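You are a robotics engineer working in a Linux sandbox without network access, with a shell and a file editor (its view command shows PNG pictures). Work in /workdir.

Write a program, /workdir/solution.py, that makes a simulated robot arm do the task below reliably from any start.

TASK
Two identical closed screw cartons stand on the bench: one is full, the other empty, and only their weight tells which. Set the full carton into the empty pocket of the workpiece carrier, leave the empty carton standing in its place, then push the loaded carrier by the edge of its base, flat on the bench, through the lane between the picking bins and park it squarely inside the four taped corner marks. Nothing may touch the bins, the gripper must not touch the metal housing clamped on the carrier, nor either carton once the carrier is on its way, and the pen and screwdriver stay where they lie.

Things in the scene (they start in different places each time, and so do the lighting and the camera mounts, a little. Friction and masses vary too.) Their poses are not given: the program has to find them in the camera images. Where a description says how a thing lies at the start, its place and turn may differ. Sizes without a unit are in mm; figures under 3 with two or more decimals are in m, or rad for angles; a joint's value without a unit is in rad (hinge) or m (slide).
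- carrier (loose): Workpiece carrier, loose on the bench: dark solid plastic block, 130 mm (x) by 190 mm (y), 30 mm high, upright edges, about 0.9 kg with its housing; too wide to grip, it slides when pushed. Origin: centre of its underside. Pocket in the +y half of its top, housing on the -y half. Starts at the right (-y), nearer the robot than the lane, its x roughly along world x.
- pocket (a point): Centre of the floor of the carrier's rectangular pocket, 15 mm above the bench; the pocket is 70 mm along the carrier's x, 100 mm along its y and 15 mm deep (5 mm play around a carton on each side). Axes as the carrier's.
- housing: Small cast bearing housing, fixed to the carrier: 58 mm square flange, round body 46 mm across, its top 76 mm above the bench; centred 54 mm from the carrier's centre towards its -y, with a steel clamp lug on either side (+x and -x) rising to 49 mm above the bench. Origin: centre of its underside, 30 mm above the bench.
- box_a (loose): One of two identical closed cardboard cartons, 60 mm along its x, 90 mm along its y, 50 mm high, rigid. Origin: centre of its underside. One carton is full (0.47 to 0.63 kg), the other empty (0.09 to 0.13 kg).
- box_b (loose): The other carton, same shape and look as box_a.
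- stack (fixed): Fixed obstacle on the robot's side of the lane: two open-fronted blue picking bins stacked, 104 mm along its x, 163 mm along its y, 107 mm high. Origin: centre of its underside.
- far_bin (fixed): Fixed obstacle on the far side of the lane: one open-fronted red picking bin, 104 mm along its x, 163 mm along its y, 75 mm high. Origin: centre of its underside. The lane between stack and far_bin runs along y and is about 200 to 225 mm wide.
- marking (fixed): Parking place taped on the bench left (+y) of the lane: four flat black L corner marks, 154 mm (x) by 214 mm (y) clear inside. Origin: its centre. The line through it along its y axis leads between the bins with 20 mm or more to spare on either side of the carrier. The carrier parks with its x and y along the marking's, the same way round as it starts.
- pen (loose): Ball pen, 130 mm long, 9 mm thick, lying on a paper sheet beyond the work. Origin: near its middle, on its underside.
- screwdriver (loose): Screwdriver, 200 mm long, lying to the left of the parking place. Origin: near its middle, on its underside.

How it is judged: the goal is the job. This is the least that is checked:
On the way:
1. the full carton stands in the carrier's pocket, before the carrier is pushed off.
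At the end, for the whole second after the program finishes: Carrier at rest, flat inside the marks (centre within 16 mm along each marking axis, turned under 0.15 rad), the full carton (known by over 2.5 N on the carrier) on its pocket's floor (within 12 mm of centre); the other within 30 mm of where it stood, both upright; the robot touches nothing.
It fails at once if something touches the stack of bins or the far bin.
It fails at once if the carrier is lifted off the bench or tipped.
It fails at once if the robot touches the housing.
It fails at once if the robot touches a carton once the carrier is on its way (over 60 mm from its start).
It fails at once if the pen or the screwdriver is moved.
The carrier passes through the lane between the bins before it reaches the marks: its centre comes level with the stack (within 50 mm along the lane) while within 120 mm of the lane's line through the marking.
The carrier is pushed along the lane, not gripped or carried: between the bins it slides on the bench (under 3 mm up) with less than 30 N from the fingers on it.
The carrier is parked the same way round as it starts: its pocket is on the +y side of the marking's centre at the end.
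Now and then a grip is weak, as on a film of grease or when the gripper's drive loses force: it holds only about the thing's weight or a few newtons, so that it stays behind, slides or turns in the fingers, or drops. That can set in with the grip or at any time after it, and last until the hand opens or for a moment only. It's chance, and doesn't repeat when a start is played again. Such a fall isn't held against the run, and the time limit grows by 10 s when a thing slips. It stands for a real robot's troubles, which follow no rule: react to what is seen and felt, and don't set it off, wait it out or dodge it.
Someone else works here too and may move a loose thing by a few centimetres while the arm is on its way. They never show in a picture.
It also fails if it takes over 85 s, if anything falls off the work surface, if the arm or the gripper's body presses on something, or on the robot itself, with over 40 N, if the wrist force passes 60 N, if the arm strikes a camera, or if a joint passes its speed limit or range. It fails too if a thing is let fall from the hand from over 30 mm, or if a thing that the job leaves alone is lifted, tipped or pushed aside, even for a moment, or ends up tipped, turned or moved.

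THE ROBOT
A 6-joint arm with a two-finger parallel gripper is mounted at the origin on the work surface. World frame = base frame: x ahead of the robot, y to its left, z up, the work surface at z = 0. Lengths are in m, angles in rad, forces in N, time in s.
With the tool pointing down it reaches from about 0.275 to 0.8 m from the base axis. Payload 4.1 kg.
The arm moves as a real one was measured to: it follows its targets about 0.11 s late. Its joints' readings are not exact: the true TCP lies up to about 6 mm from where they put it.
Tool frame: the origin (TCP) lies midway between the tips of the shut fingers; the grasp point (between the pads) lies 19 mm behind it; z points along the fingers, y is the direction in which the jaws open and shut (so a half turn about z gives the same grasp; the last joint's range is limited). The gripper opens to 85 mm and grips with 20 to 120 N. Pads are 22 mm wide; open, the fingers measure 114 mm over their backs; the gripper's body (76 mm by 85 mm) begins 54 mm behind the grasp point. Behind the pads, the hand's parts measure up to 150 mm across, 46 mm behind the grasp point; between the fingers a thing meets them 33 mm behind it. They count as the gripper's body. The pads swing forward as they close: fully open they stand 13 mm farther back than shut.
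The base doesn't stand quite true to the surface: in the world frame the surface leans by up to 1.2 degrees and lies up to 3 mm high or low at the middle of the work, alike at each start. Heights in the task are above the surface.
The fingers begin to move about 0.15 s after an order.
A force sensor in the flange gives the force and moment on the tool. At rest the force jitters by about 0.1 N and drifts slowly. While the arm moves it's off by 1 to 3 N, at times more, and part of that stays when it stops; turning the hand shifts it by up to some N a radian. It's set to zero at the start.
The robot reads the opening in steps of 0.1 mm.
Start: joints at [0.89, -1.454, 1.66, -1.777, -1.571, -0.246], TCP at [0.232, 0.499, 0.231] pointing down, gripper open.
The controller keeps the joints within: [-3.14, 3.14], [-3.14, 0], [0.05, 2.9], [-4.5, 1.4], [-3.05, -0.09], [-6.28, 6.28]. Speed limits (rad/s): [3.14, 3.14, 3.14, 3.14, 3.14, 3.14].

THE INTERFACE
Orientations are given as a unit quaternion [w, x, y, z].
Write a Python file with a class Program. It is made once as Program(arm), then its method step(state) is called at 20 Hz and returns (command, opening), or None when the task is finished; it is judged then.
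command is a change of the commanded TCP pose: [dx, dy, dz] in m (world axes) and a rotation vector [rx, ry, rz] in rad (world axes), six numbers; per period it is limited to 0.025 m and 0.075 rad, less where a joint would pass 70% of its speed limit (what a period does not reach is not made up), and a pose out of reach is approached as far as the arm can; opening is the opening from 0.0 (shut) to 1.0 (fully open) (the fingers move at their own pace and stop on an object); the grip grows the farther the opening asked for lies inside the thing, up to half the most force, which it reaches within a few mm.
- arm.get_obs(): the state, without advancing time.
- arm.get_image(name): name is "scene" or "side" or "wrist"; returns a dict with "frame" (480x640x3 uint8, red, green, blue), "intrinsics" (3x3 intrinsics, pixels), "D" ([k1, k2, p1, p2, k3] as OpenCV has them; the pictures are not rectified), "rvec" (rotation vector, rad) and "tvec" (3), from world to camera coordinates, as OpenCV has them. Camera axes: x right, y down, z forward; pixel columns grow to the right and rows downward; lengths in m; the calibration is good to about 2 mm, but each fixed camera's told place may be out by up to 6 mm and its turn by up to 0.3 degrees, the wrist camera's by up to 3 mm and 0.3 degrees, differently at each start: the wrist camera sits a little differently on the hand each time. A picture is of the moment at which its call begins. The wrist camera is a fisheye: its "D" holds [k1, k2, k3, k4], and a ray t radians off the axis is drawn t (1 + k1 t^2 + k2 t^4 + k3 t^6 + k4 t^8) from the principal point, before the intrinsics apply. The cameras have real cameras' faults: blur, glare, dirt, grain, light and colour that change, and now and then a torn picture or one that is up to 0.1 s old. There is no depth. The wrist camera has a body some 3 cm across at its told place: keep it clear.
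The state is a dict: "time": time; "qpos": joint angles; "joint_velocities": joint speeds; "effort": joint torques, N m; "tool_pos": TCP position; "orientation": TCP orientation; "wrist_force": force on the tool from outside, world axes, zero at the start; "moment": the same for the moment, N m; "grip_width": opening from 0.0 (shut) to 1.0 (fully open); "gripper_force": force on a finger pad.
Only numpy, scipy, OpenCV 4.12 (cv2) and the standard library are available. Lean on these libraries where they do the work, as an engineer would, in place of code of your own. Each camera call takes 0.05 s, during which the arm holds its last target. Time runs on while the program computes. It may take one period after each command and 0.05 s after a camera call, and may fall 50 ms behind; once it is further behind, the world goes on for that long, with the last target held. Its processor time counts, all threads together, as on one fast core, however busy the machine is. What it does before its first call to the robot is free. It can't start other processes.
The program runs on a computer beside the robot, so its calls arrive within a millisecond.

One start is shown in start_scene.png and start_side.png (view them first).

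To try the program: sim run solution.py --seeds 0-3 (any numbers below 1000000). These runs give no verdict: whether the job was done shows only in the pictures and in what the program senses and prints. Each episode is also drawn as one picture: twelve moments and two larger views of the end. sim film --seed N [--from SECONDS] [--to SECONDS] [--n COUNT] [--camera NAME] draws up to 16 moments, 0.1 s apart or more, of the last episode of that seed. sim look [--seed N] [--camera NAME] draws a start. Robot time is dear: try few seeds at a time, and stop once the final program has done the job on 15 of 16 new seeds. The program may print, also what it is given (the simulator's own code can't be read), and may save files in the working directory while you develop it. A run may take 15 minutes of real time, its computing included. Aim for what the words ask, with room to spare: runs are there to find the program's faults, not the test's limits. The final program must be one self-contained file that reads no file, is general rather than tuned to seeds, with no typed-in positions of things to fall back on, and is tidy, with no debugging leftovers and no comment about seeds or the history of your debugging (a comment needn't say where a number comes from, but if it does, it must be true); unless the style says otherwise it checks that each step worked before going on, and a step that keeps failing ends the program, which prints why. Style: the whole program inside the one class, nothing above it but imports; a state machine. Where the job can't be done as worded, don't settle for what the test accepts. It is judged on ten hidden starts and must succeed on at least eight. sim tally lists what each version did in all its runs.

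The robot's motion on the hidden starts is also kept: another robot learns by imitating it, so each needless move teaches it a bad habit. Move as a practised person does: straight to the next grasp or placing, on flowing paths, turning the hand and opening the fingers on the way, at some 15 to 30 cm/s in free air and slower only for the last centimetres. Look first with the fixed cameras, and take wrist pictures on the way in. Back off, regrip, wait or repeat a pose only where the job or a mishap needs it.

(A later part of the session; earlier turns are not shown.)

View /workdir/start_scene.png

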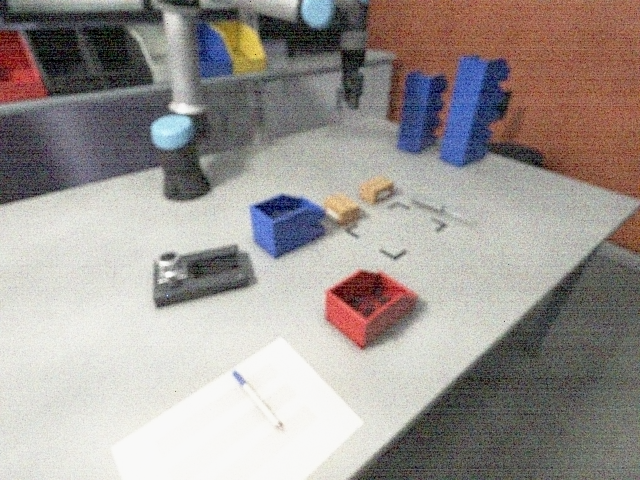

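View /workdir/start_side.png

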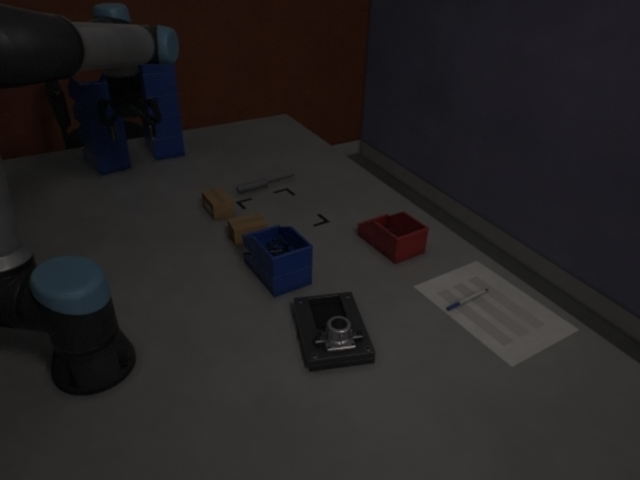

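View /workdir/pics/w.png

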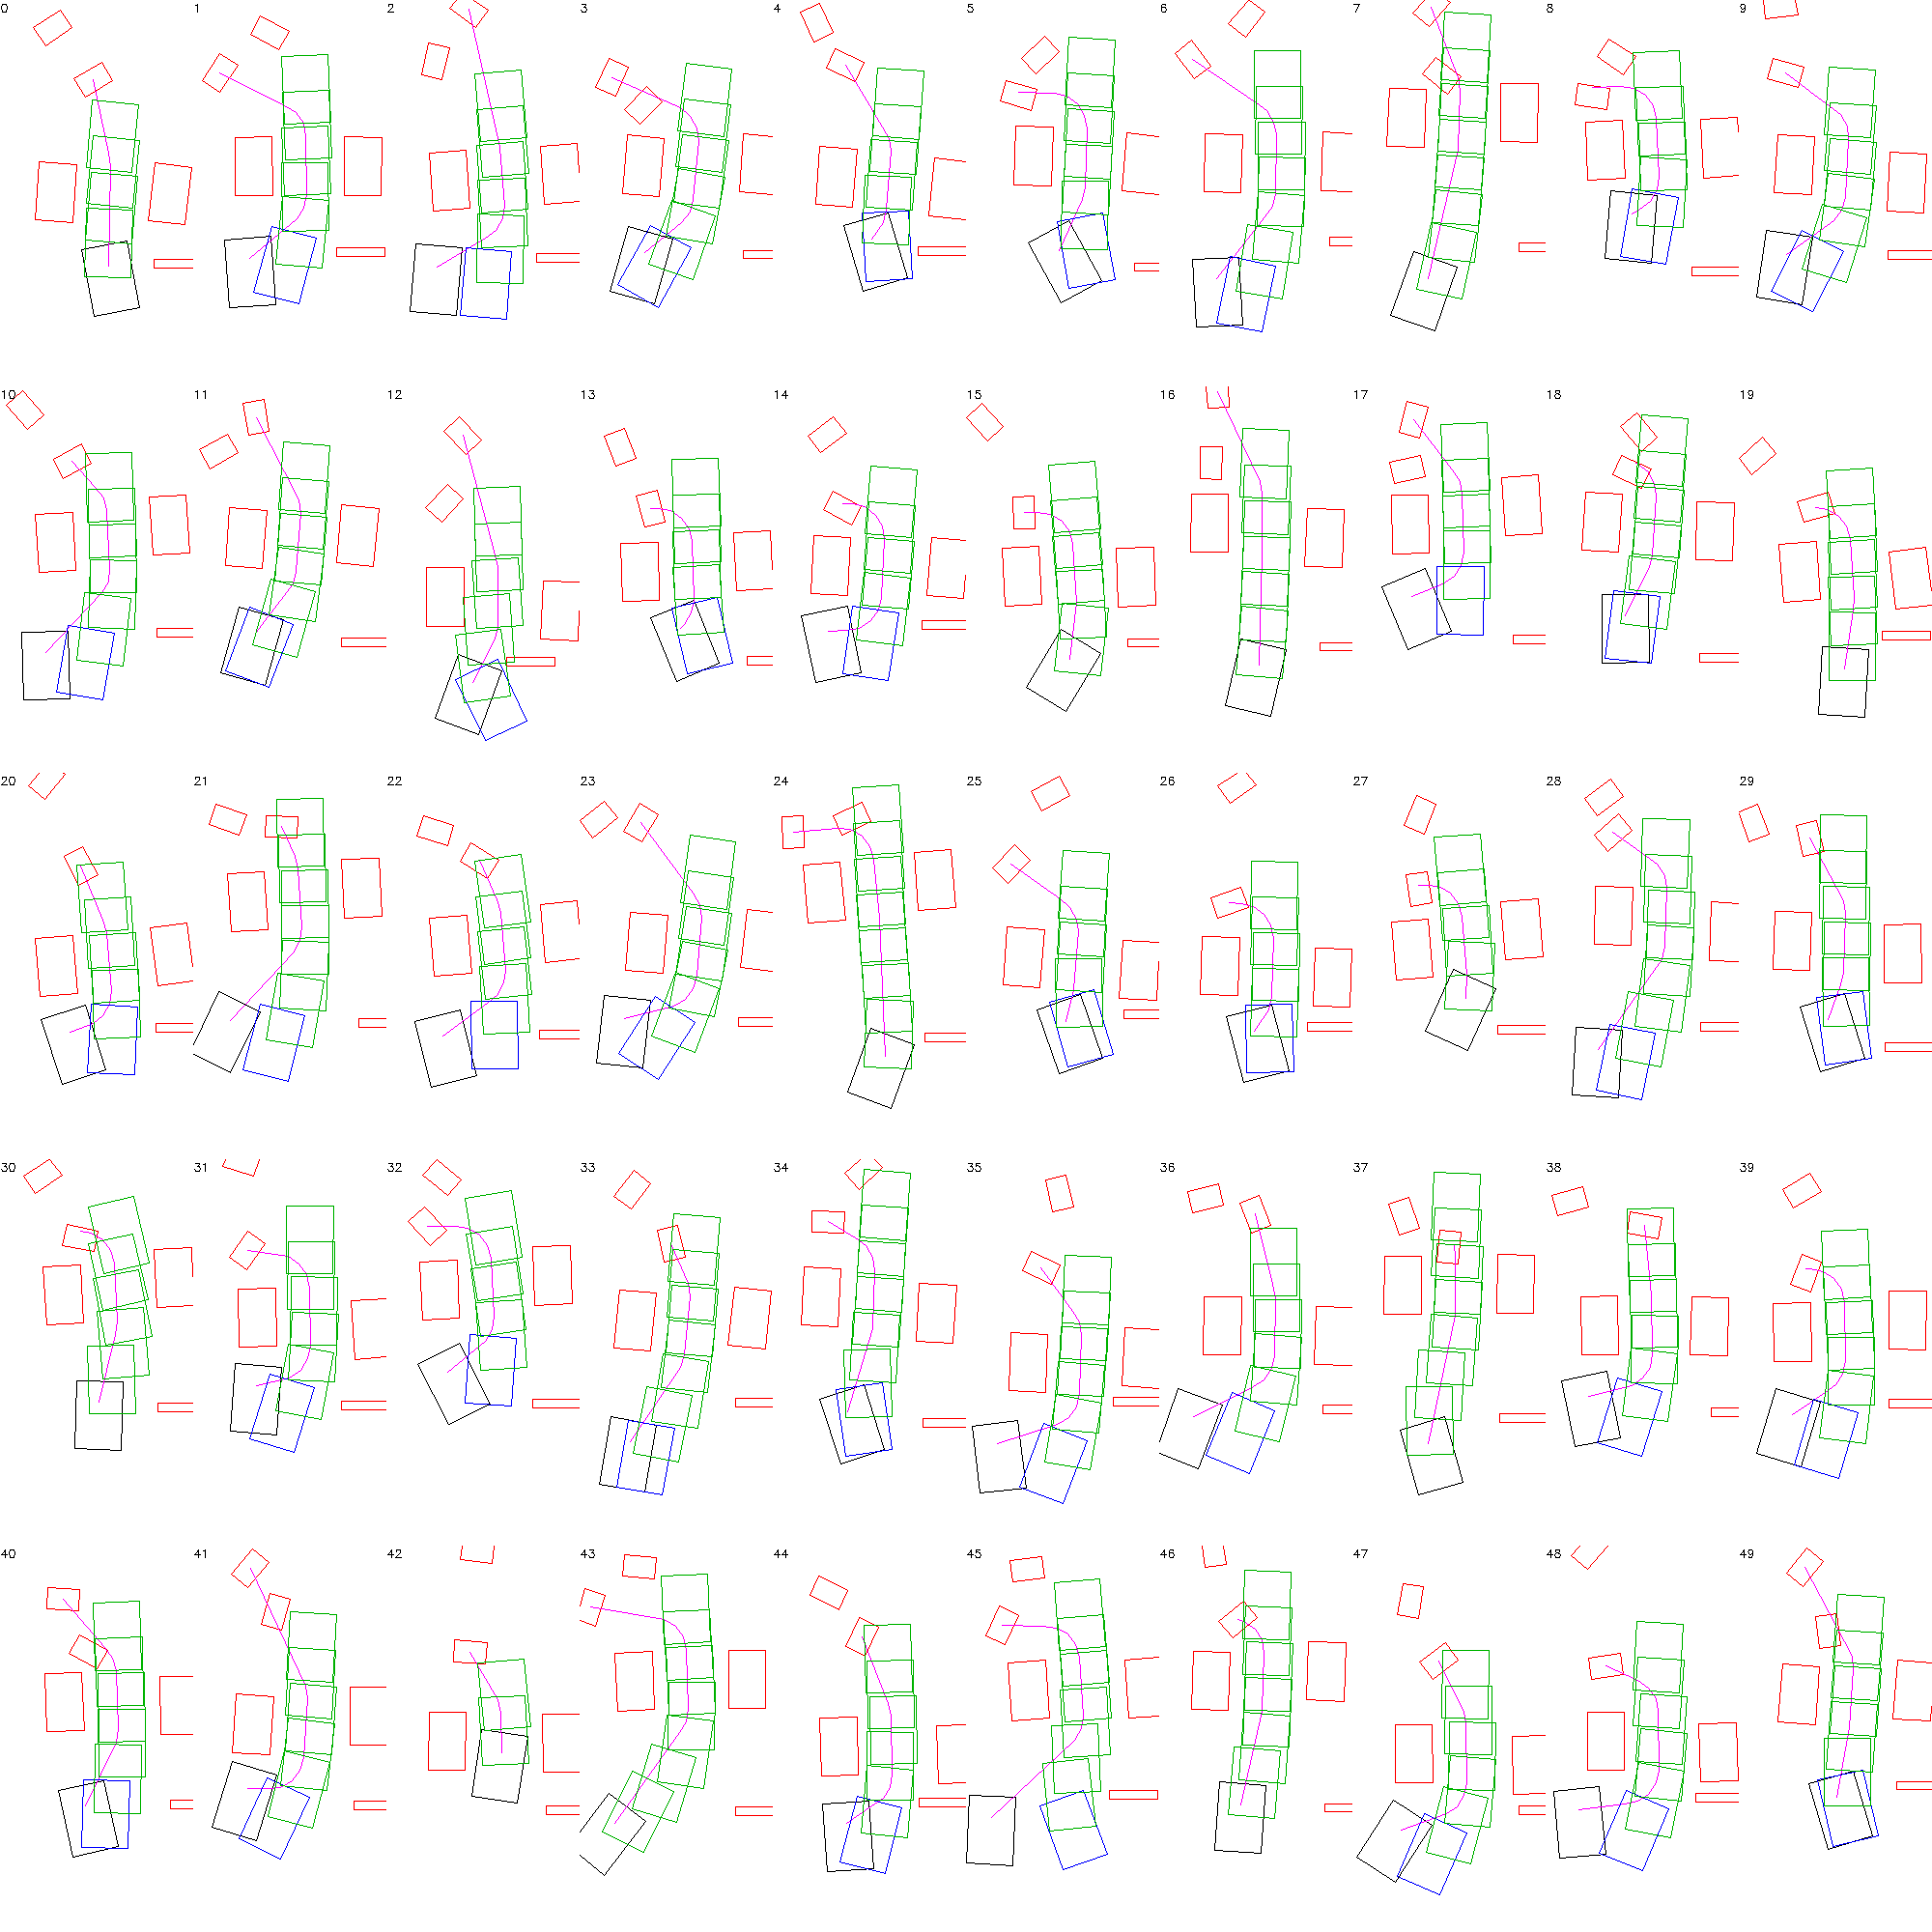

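```bash
cd /workdir; time sim run dev.py --seeds 0-3 > out.txt; grep -v -E "low score|  sight|  grip" out.txt | cut -c1-330
```

```text
seed 0: ran (9.27 s, 0.37 s of it while the program computed)
  peaks (forces smoothed over 0.04 s; joint_speed as a share of its limit): {'wrist_N': 13.22, 'joint_speed': 0.23}
  printed:
    0.05 {'stack': [0.4491, 0.0361, -0.0837], 'far_bin': [0.7745, 0.0409, -0.0764], 'carrier': [0.4431, -0.2419, -0.274], 'box_a': [0.3614, 0.2835, 1.1705], 'box_b': [0.4483, 0.2048, 0.7928], 'marking': [0.6244, 0.2809, -0.121], 'pen': [0.7955, -0.2121, 0.0]}
    0.05 PARK [0.155, 0.049] box_a
    0.05 -> reach
    1.82 grasp {'along': np.float64(0.0), 'height': np.float64(0.019), 'opening': np.float64(0.96), 'room': np.float64(0.028524920357838508)}
    2.57 -> weigh
    3.77 WEIGHT box_a 1.4138
    3.77 -> put_back
    4.52 -> reach
    5.67 grasp {'along': np.float64(0.0), 'height': np.float64(0.019), 'opening': np.float64(0.96), 'room': np.float64(0.027924460422218824)}
    6.42 -> weigh
    7.62 WEIGHT box_b 6.1684
    7.62 -> carry
    7.97 -> recover
    Stopped: recover.
    7.97 -> None
    /workdir/d/r63514.pkl
seed 1: ran (20.82 s, 0.37 s of it while the program computed)
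  peaks (forces smoothed over 0.04 s; joint_speed as a share of its limit): {'wrist_N': 24.87, 'joint_speed': 0.32}
  printed:
    0.05 {'stack': [0.4472, -0.0047, 0.0724], 'far_bin': [0.7577, 0.0135, 0.067], 'carrier': [0.4092, -0.283, -0.0813], 'box_a': [0.5018, 0.4735, 2.5102], 'box_b': [0.4074, 0.328, 1.3212], 'marking': [0.5807, 0.2264, 0.0812], 'pen': [0.7577, -0.2215, 0.0]}
    0.05 PARK [0.106, 0.071] box_b
    0.05 -> reach
    1.77 grasp {'along': np.float64(0.0), 'height': np.float64(0.019), 'opening': np.float64(0.96), 'room': np.float64(0.11143426449028089)}
    2.52 -> weigh
    3.72 WEIGHT box_b 1.7661
    3.72 -> put_back
    4.47 -> reach
    6.32 grasp {'along': np.float64(0.0), 'height': np.float64(0.019), 'opening': np.float64(0.96), 'room': np.float64(0.06886711303553224)}
    7.07 -> weigh
    8.32 WEIGHT box_a 5.9024
    8.32 -> carry
    12.47 -> insert
    13.12 touch True 0.0134 [0.2926, 2.4491, 0.1892]
    13.57 -> carry
    13.92 -> insert
    14.67 touch True 0.0095 [-1.7432, 7.9132, 14.4098]
    15.12 -> carry
    15.47 -> insert
    15.82 touch True 0.025 [-0.3489, 4.194, 3.623]
    16.27 -> carry
    16.87 -> insert
    17.37 touch True 0.0199 [-1.9268, 7.9365, 22.9021]
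    17.82 -> carry
    18.37 -> insert
    19.07 touch True 0.0114 [-1.3903, 8.07, 7.893]
    19.52 -> carry
    Stopped: the step 'carry' keeps failing.
    /workdir/d/r33825.pkl
seed 2: ran (13.67 s, 0.42 s of it while the program computed)
  peaks (forces smoothed over 0.04 s; joint_speed as a share of its limit): {'wrist_N': 12.61, 'joint_speed': 0.42}; upsets: ['carrier was moved 19 mm at 10.8 s']
  printed:
    0.05 {'stack': [0.4267, -0.0371, -0.071], 'far_bin': [0.7458, -0.0422, -0.1237], 'carrier': [0.5798, -0.2803, 0.1839], 'box_a': [0.5319, 0.2774, 0.5428], 'box_b': [0.4183, 0.4229, 0.595], 'marking': [0.5944, 0.1979, -0.0927], 'pen': [0.7668, -0.2382, 0.0]}
    0.05 PARK [-0.045, 0.14] box_a
    0.05 -> reach
    2.33 grasp {'along': np.float64(0.0), 'height': np.float64(0.019), 'opening': np.float64(0.96), 'room': np.float64(0.10654028810412558)}
    3.08 -> weigh
    4.28 WEIGHT box_a 1.5067
    4.28 -> put_back
    5.03 -> reach
    6.33 grasp {'along': np.float64(0.0), 'height': np.float64(0.019), 'opening': np.float64(0.96), 'room': np.float64(0.10062832924504928)}
    7.08 -> weigh
    8.28 WEIGHT box_b 6.0955
    8.28 -> carry
    12.28 -> recover
    Stopped: recover.
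    12.28 -> None
    /workdir/d/r79713.pkl
seed 3: ran (22.97 s, 0.38 s of it while the program computed)
  peaks (forces smoothed over 0.04 s; joint_speed as a share of its limit): {'wrist_N': 14.49, 'joint_speed': 0.54}; upsets: ['carrier was moved 25 mm at 5.8 s']
  printed:
    0.05 {'stack': [0.4397, 0.0348, 0.0096], 'far_bin': [0.7447, 0.0346, -0.0042], 'carrier': [0.4301, -0.261, 0.0653], 'box_a': [0.3453, 0.2952, 0.9846], 'box_b': [0.4838, 0.4083, 2.6529], 'marking': [0.5873, 0.2593, 0.0175], 'pen': [0.7387, -0.2064, 0.0]}
    0.05 PARK [0.126, 0.013] box_a
    0.05 -> reach
    1.73 grasp {'along': np.float64(0.0), 'height': np.float64(0.019), 'opening': np.float64(0.96), 'room': np.float64(0.12349713684328001)}
    2.48 -> weigh
    3.67 WEIGHT box_a 6.4812
    3.67 -> carry
    7.08 -> insert
    8.22 touch True 0.0001 [-2.9752, -0.5725, 0.0708]
    8.47 -> check_load
    8.68 SEAT [0.0002, 0.0005, -0.009, 0.0025, -0.0016] 0.9286 0.0003
    8.68 -> line_up
    8.68 plan {'cost': np.float64(0.2677067873479911), 'face': namespace(heading=0.0, depth=0.065, tilt=0.18, gyration=0.075), 'drift': np.float64(0.0), 'bend': np.float64(-3.1999999999999997), 'length': np.float64(0.09500000000000001), 'offset': np.float64(0.018), 'bias': 0, 'room': np.float64(0.08260697127891109), 'later': np.
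    10.78 -> push
    11.88 push [-0.1573, -0.5023, -0.0144] rel [-0.0002, 0.0002, 0.0018] room 0.1009 [-3.5285, -0.3088, 0.4404]
    12.18 push [-0.1271, -0.5041, -0.1108] rel [-0.0002, 0.0003, 0.0017] room 0.0968 [-2.9126, -0.0686, 0.7694]
    12.47 push [-0.0984, -0.5099, -0.2036] rel [0.0007, -0.001, 0.0002] room 0.0983 [-2.7073, 0.1767, 0.8651]
    12.78 push [-0.0841, -0.5129, -0.2509] rel [0.0006, -0.0009, 0.0001] room 0.0821 [-2.3101, 0.1769, 0.9933]
    12.97 -> line_up
    12.97 plan {'cost': np.float64(0.015174816740081132), 'face': namespace(heading=1.5707963267948966, depth=0.095, tilt=0.44, gyration=0.095), 'drift': np.float64(0.0), 'bend': np.float64(-0.0), 'length': np.float64(0.0), 'offset': np.float64(0.0), 'bias': 0, 'room': np.float64(0.025024515165117125), 'later': np.float64(0.0250
    14.93 -> push
    15.72 push [-0.0794, -0.5033, -0.2362] rel [-0.0008, 0.0013, 0.0057] room 0.0813 [-0.4454, -2.1786, -0.8269]
    16.02 push [-0.0632, -0.4777, -0.2218] rel [-0.0009, 0.002, 0.0035] room 0.0655 [-1.2017, -3.0193, -1.4358]
    16.32 push [-0.0457, -0.4507, -0.2001] rel [-0.0009, 0.002, 0.0036] room 0.0396 [-0.9571, -2.743, -1.1428]
    16.62 push [-0.0287, -0.4238, -0.1726] rel [-0.0009, 0.002, 0.0032] room 0.0215 [-1.4527, -2.5039, -1.0016]
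    16.93 push [-0.0148, -0.3954, -0.1371] rel [-0.0009, 0.0019, 0.0021] room 0.0276 [-0.5333, -2.3092, -1.5071]
    17.23 push [-0.0058, -0.3648, -0.0989] rel [-0.001, 0.0018, 0.001] room 0.0305 [0.0878, -2.4956, -1.6542]
    17.52 push [-0.0007, -0.3328, -0.0633] rel [-0.001, 0.0018, 0.0013] room 0.0261 [-0.232, -2.9557, -1.9747]
    17.82 push [0.0021, -0.3002, -0.0375] rel [-0.001, 0.0018, 0.001] room 0.0327 [0.4226, -2.4719, -1.774]
    18.12 push [0.003, -0.2673, -0.0208] rel [-0.001, 0.0022, 0.0015] room 0.033 [0.1854, -2.946, -1.4493]
    18.43 push [0.0035, -0.2344, -0.012] rel [-0.001, 0.0023, 0.001] room 0.0335 [0.3228, -2.5436, -1.0395]
    18.73 push [0.0037, -0.2014, -0.009] rel [-0.001, 0.0021, -0.001] room 0.0337 [0.4421, -2.3614, -1.5249]
    19.02 push [0.0034, -0.1684, -0.0062] rel [-0.001, 0.0019, -0.0011] room 0.0339 [0.501, -2.9265, -0.9015]
    19.32 push [0.0027, -0.1354, -0.0025] rel [-0.001, 0.0019, 0.0002] room 0.0338 [0.1453, -3.2519, -0.794]
    19.62 push [0.0014, -0.1027, 0.0021] rel [-0.0009, 0.0019, 0.0017] room 0.0328 [0.8016, -3.1742, -0.7411]
    19.93 push [0.0006, -0.0702, -0.0012] rel [-0.0009, 0.0019, 0.002] room 0.0325 [0.6256, -3.3464, 0.2984]
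    20.23 push [0.0008, -0.0373, -0.0011] rel [-0.0009, 0.0019, 0.002] room 0.0328 [0.0316, -2.7499, -0.1505]
    20.52 push [0.0009, -0.0095, -0.0025] rel [-0.0009, 0.0019, 0.0019] room 0.0375 [0.0834, -2.4876, 0.2358]
    20.73 -> inspect
    Parked 1 mm across, -1 mm along and -0.00 rad off the marks.
    21.62 -> None
    /workdir/d/r16213.pkl
seed 0 drawn, picture: /workdir/pics/film_56_0.png
seed 1 drawn, picture: /workdir/pics/film_56_1.png
seed 2 drawn, picture: /workdir/pics/film_56_2.png
seed 3 drawn, picture: /workdir/pics/film_56_3.png
4 run

real	0m33.913s
user	0m0.025s
sys	0m0.000s
```

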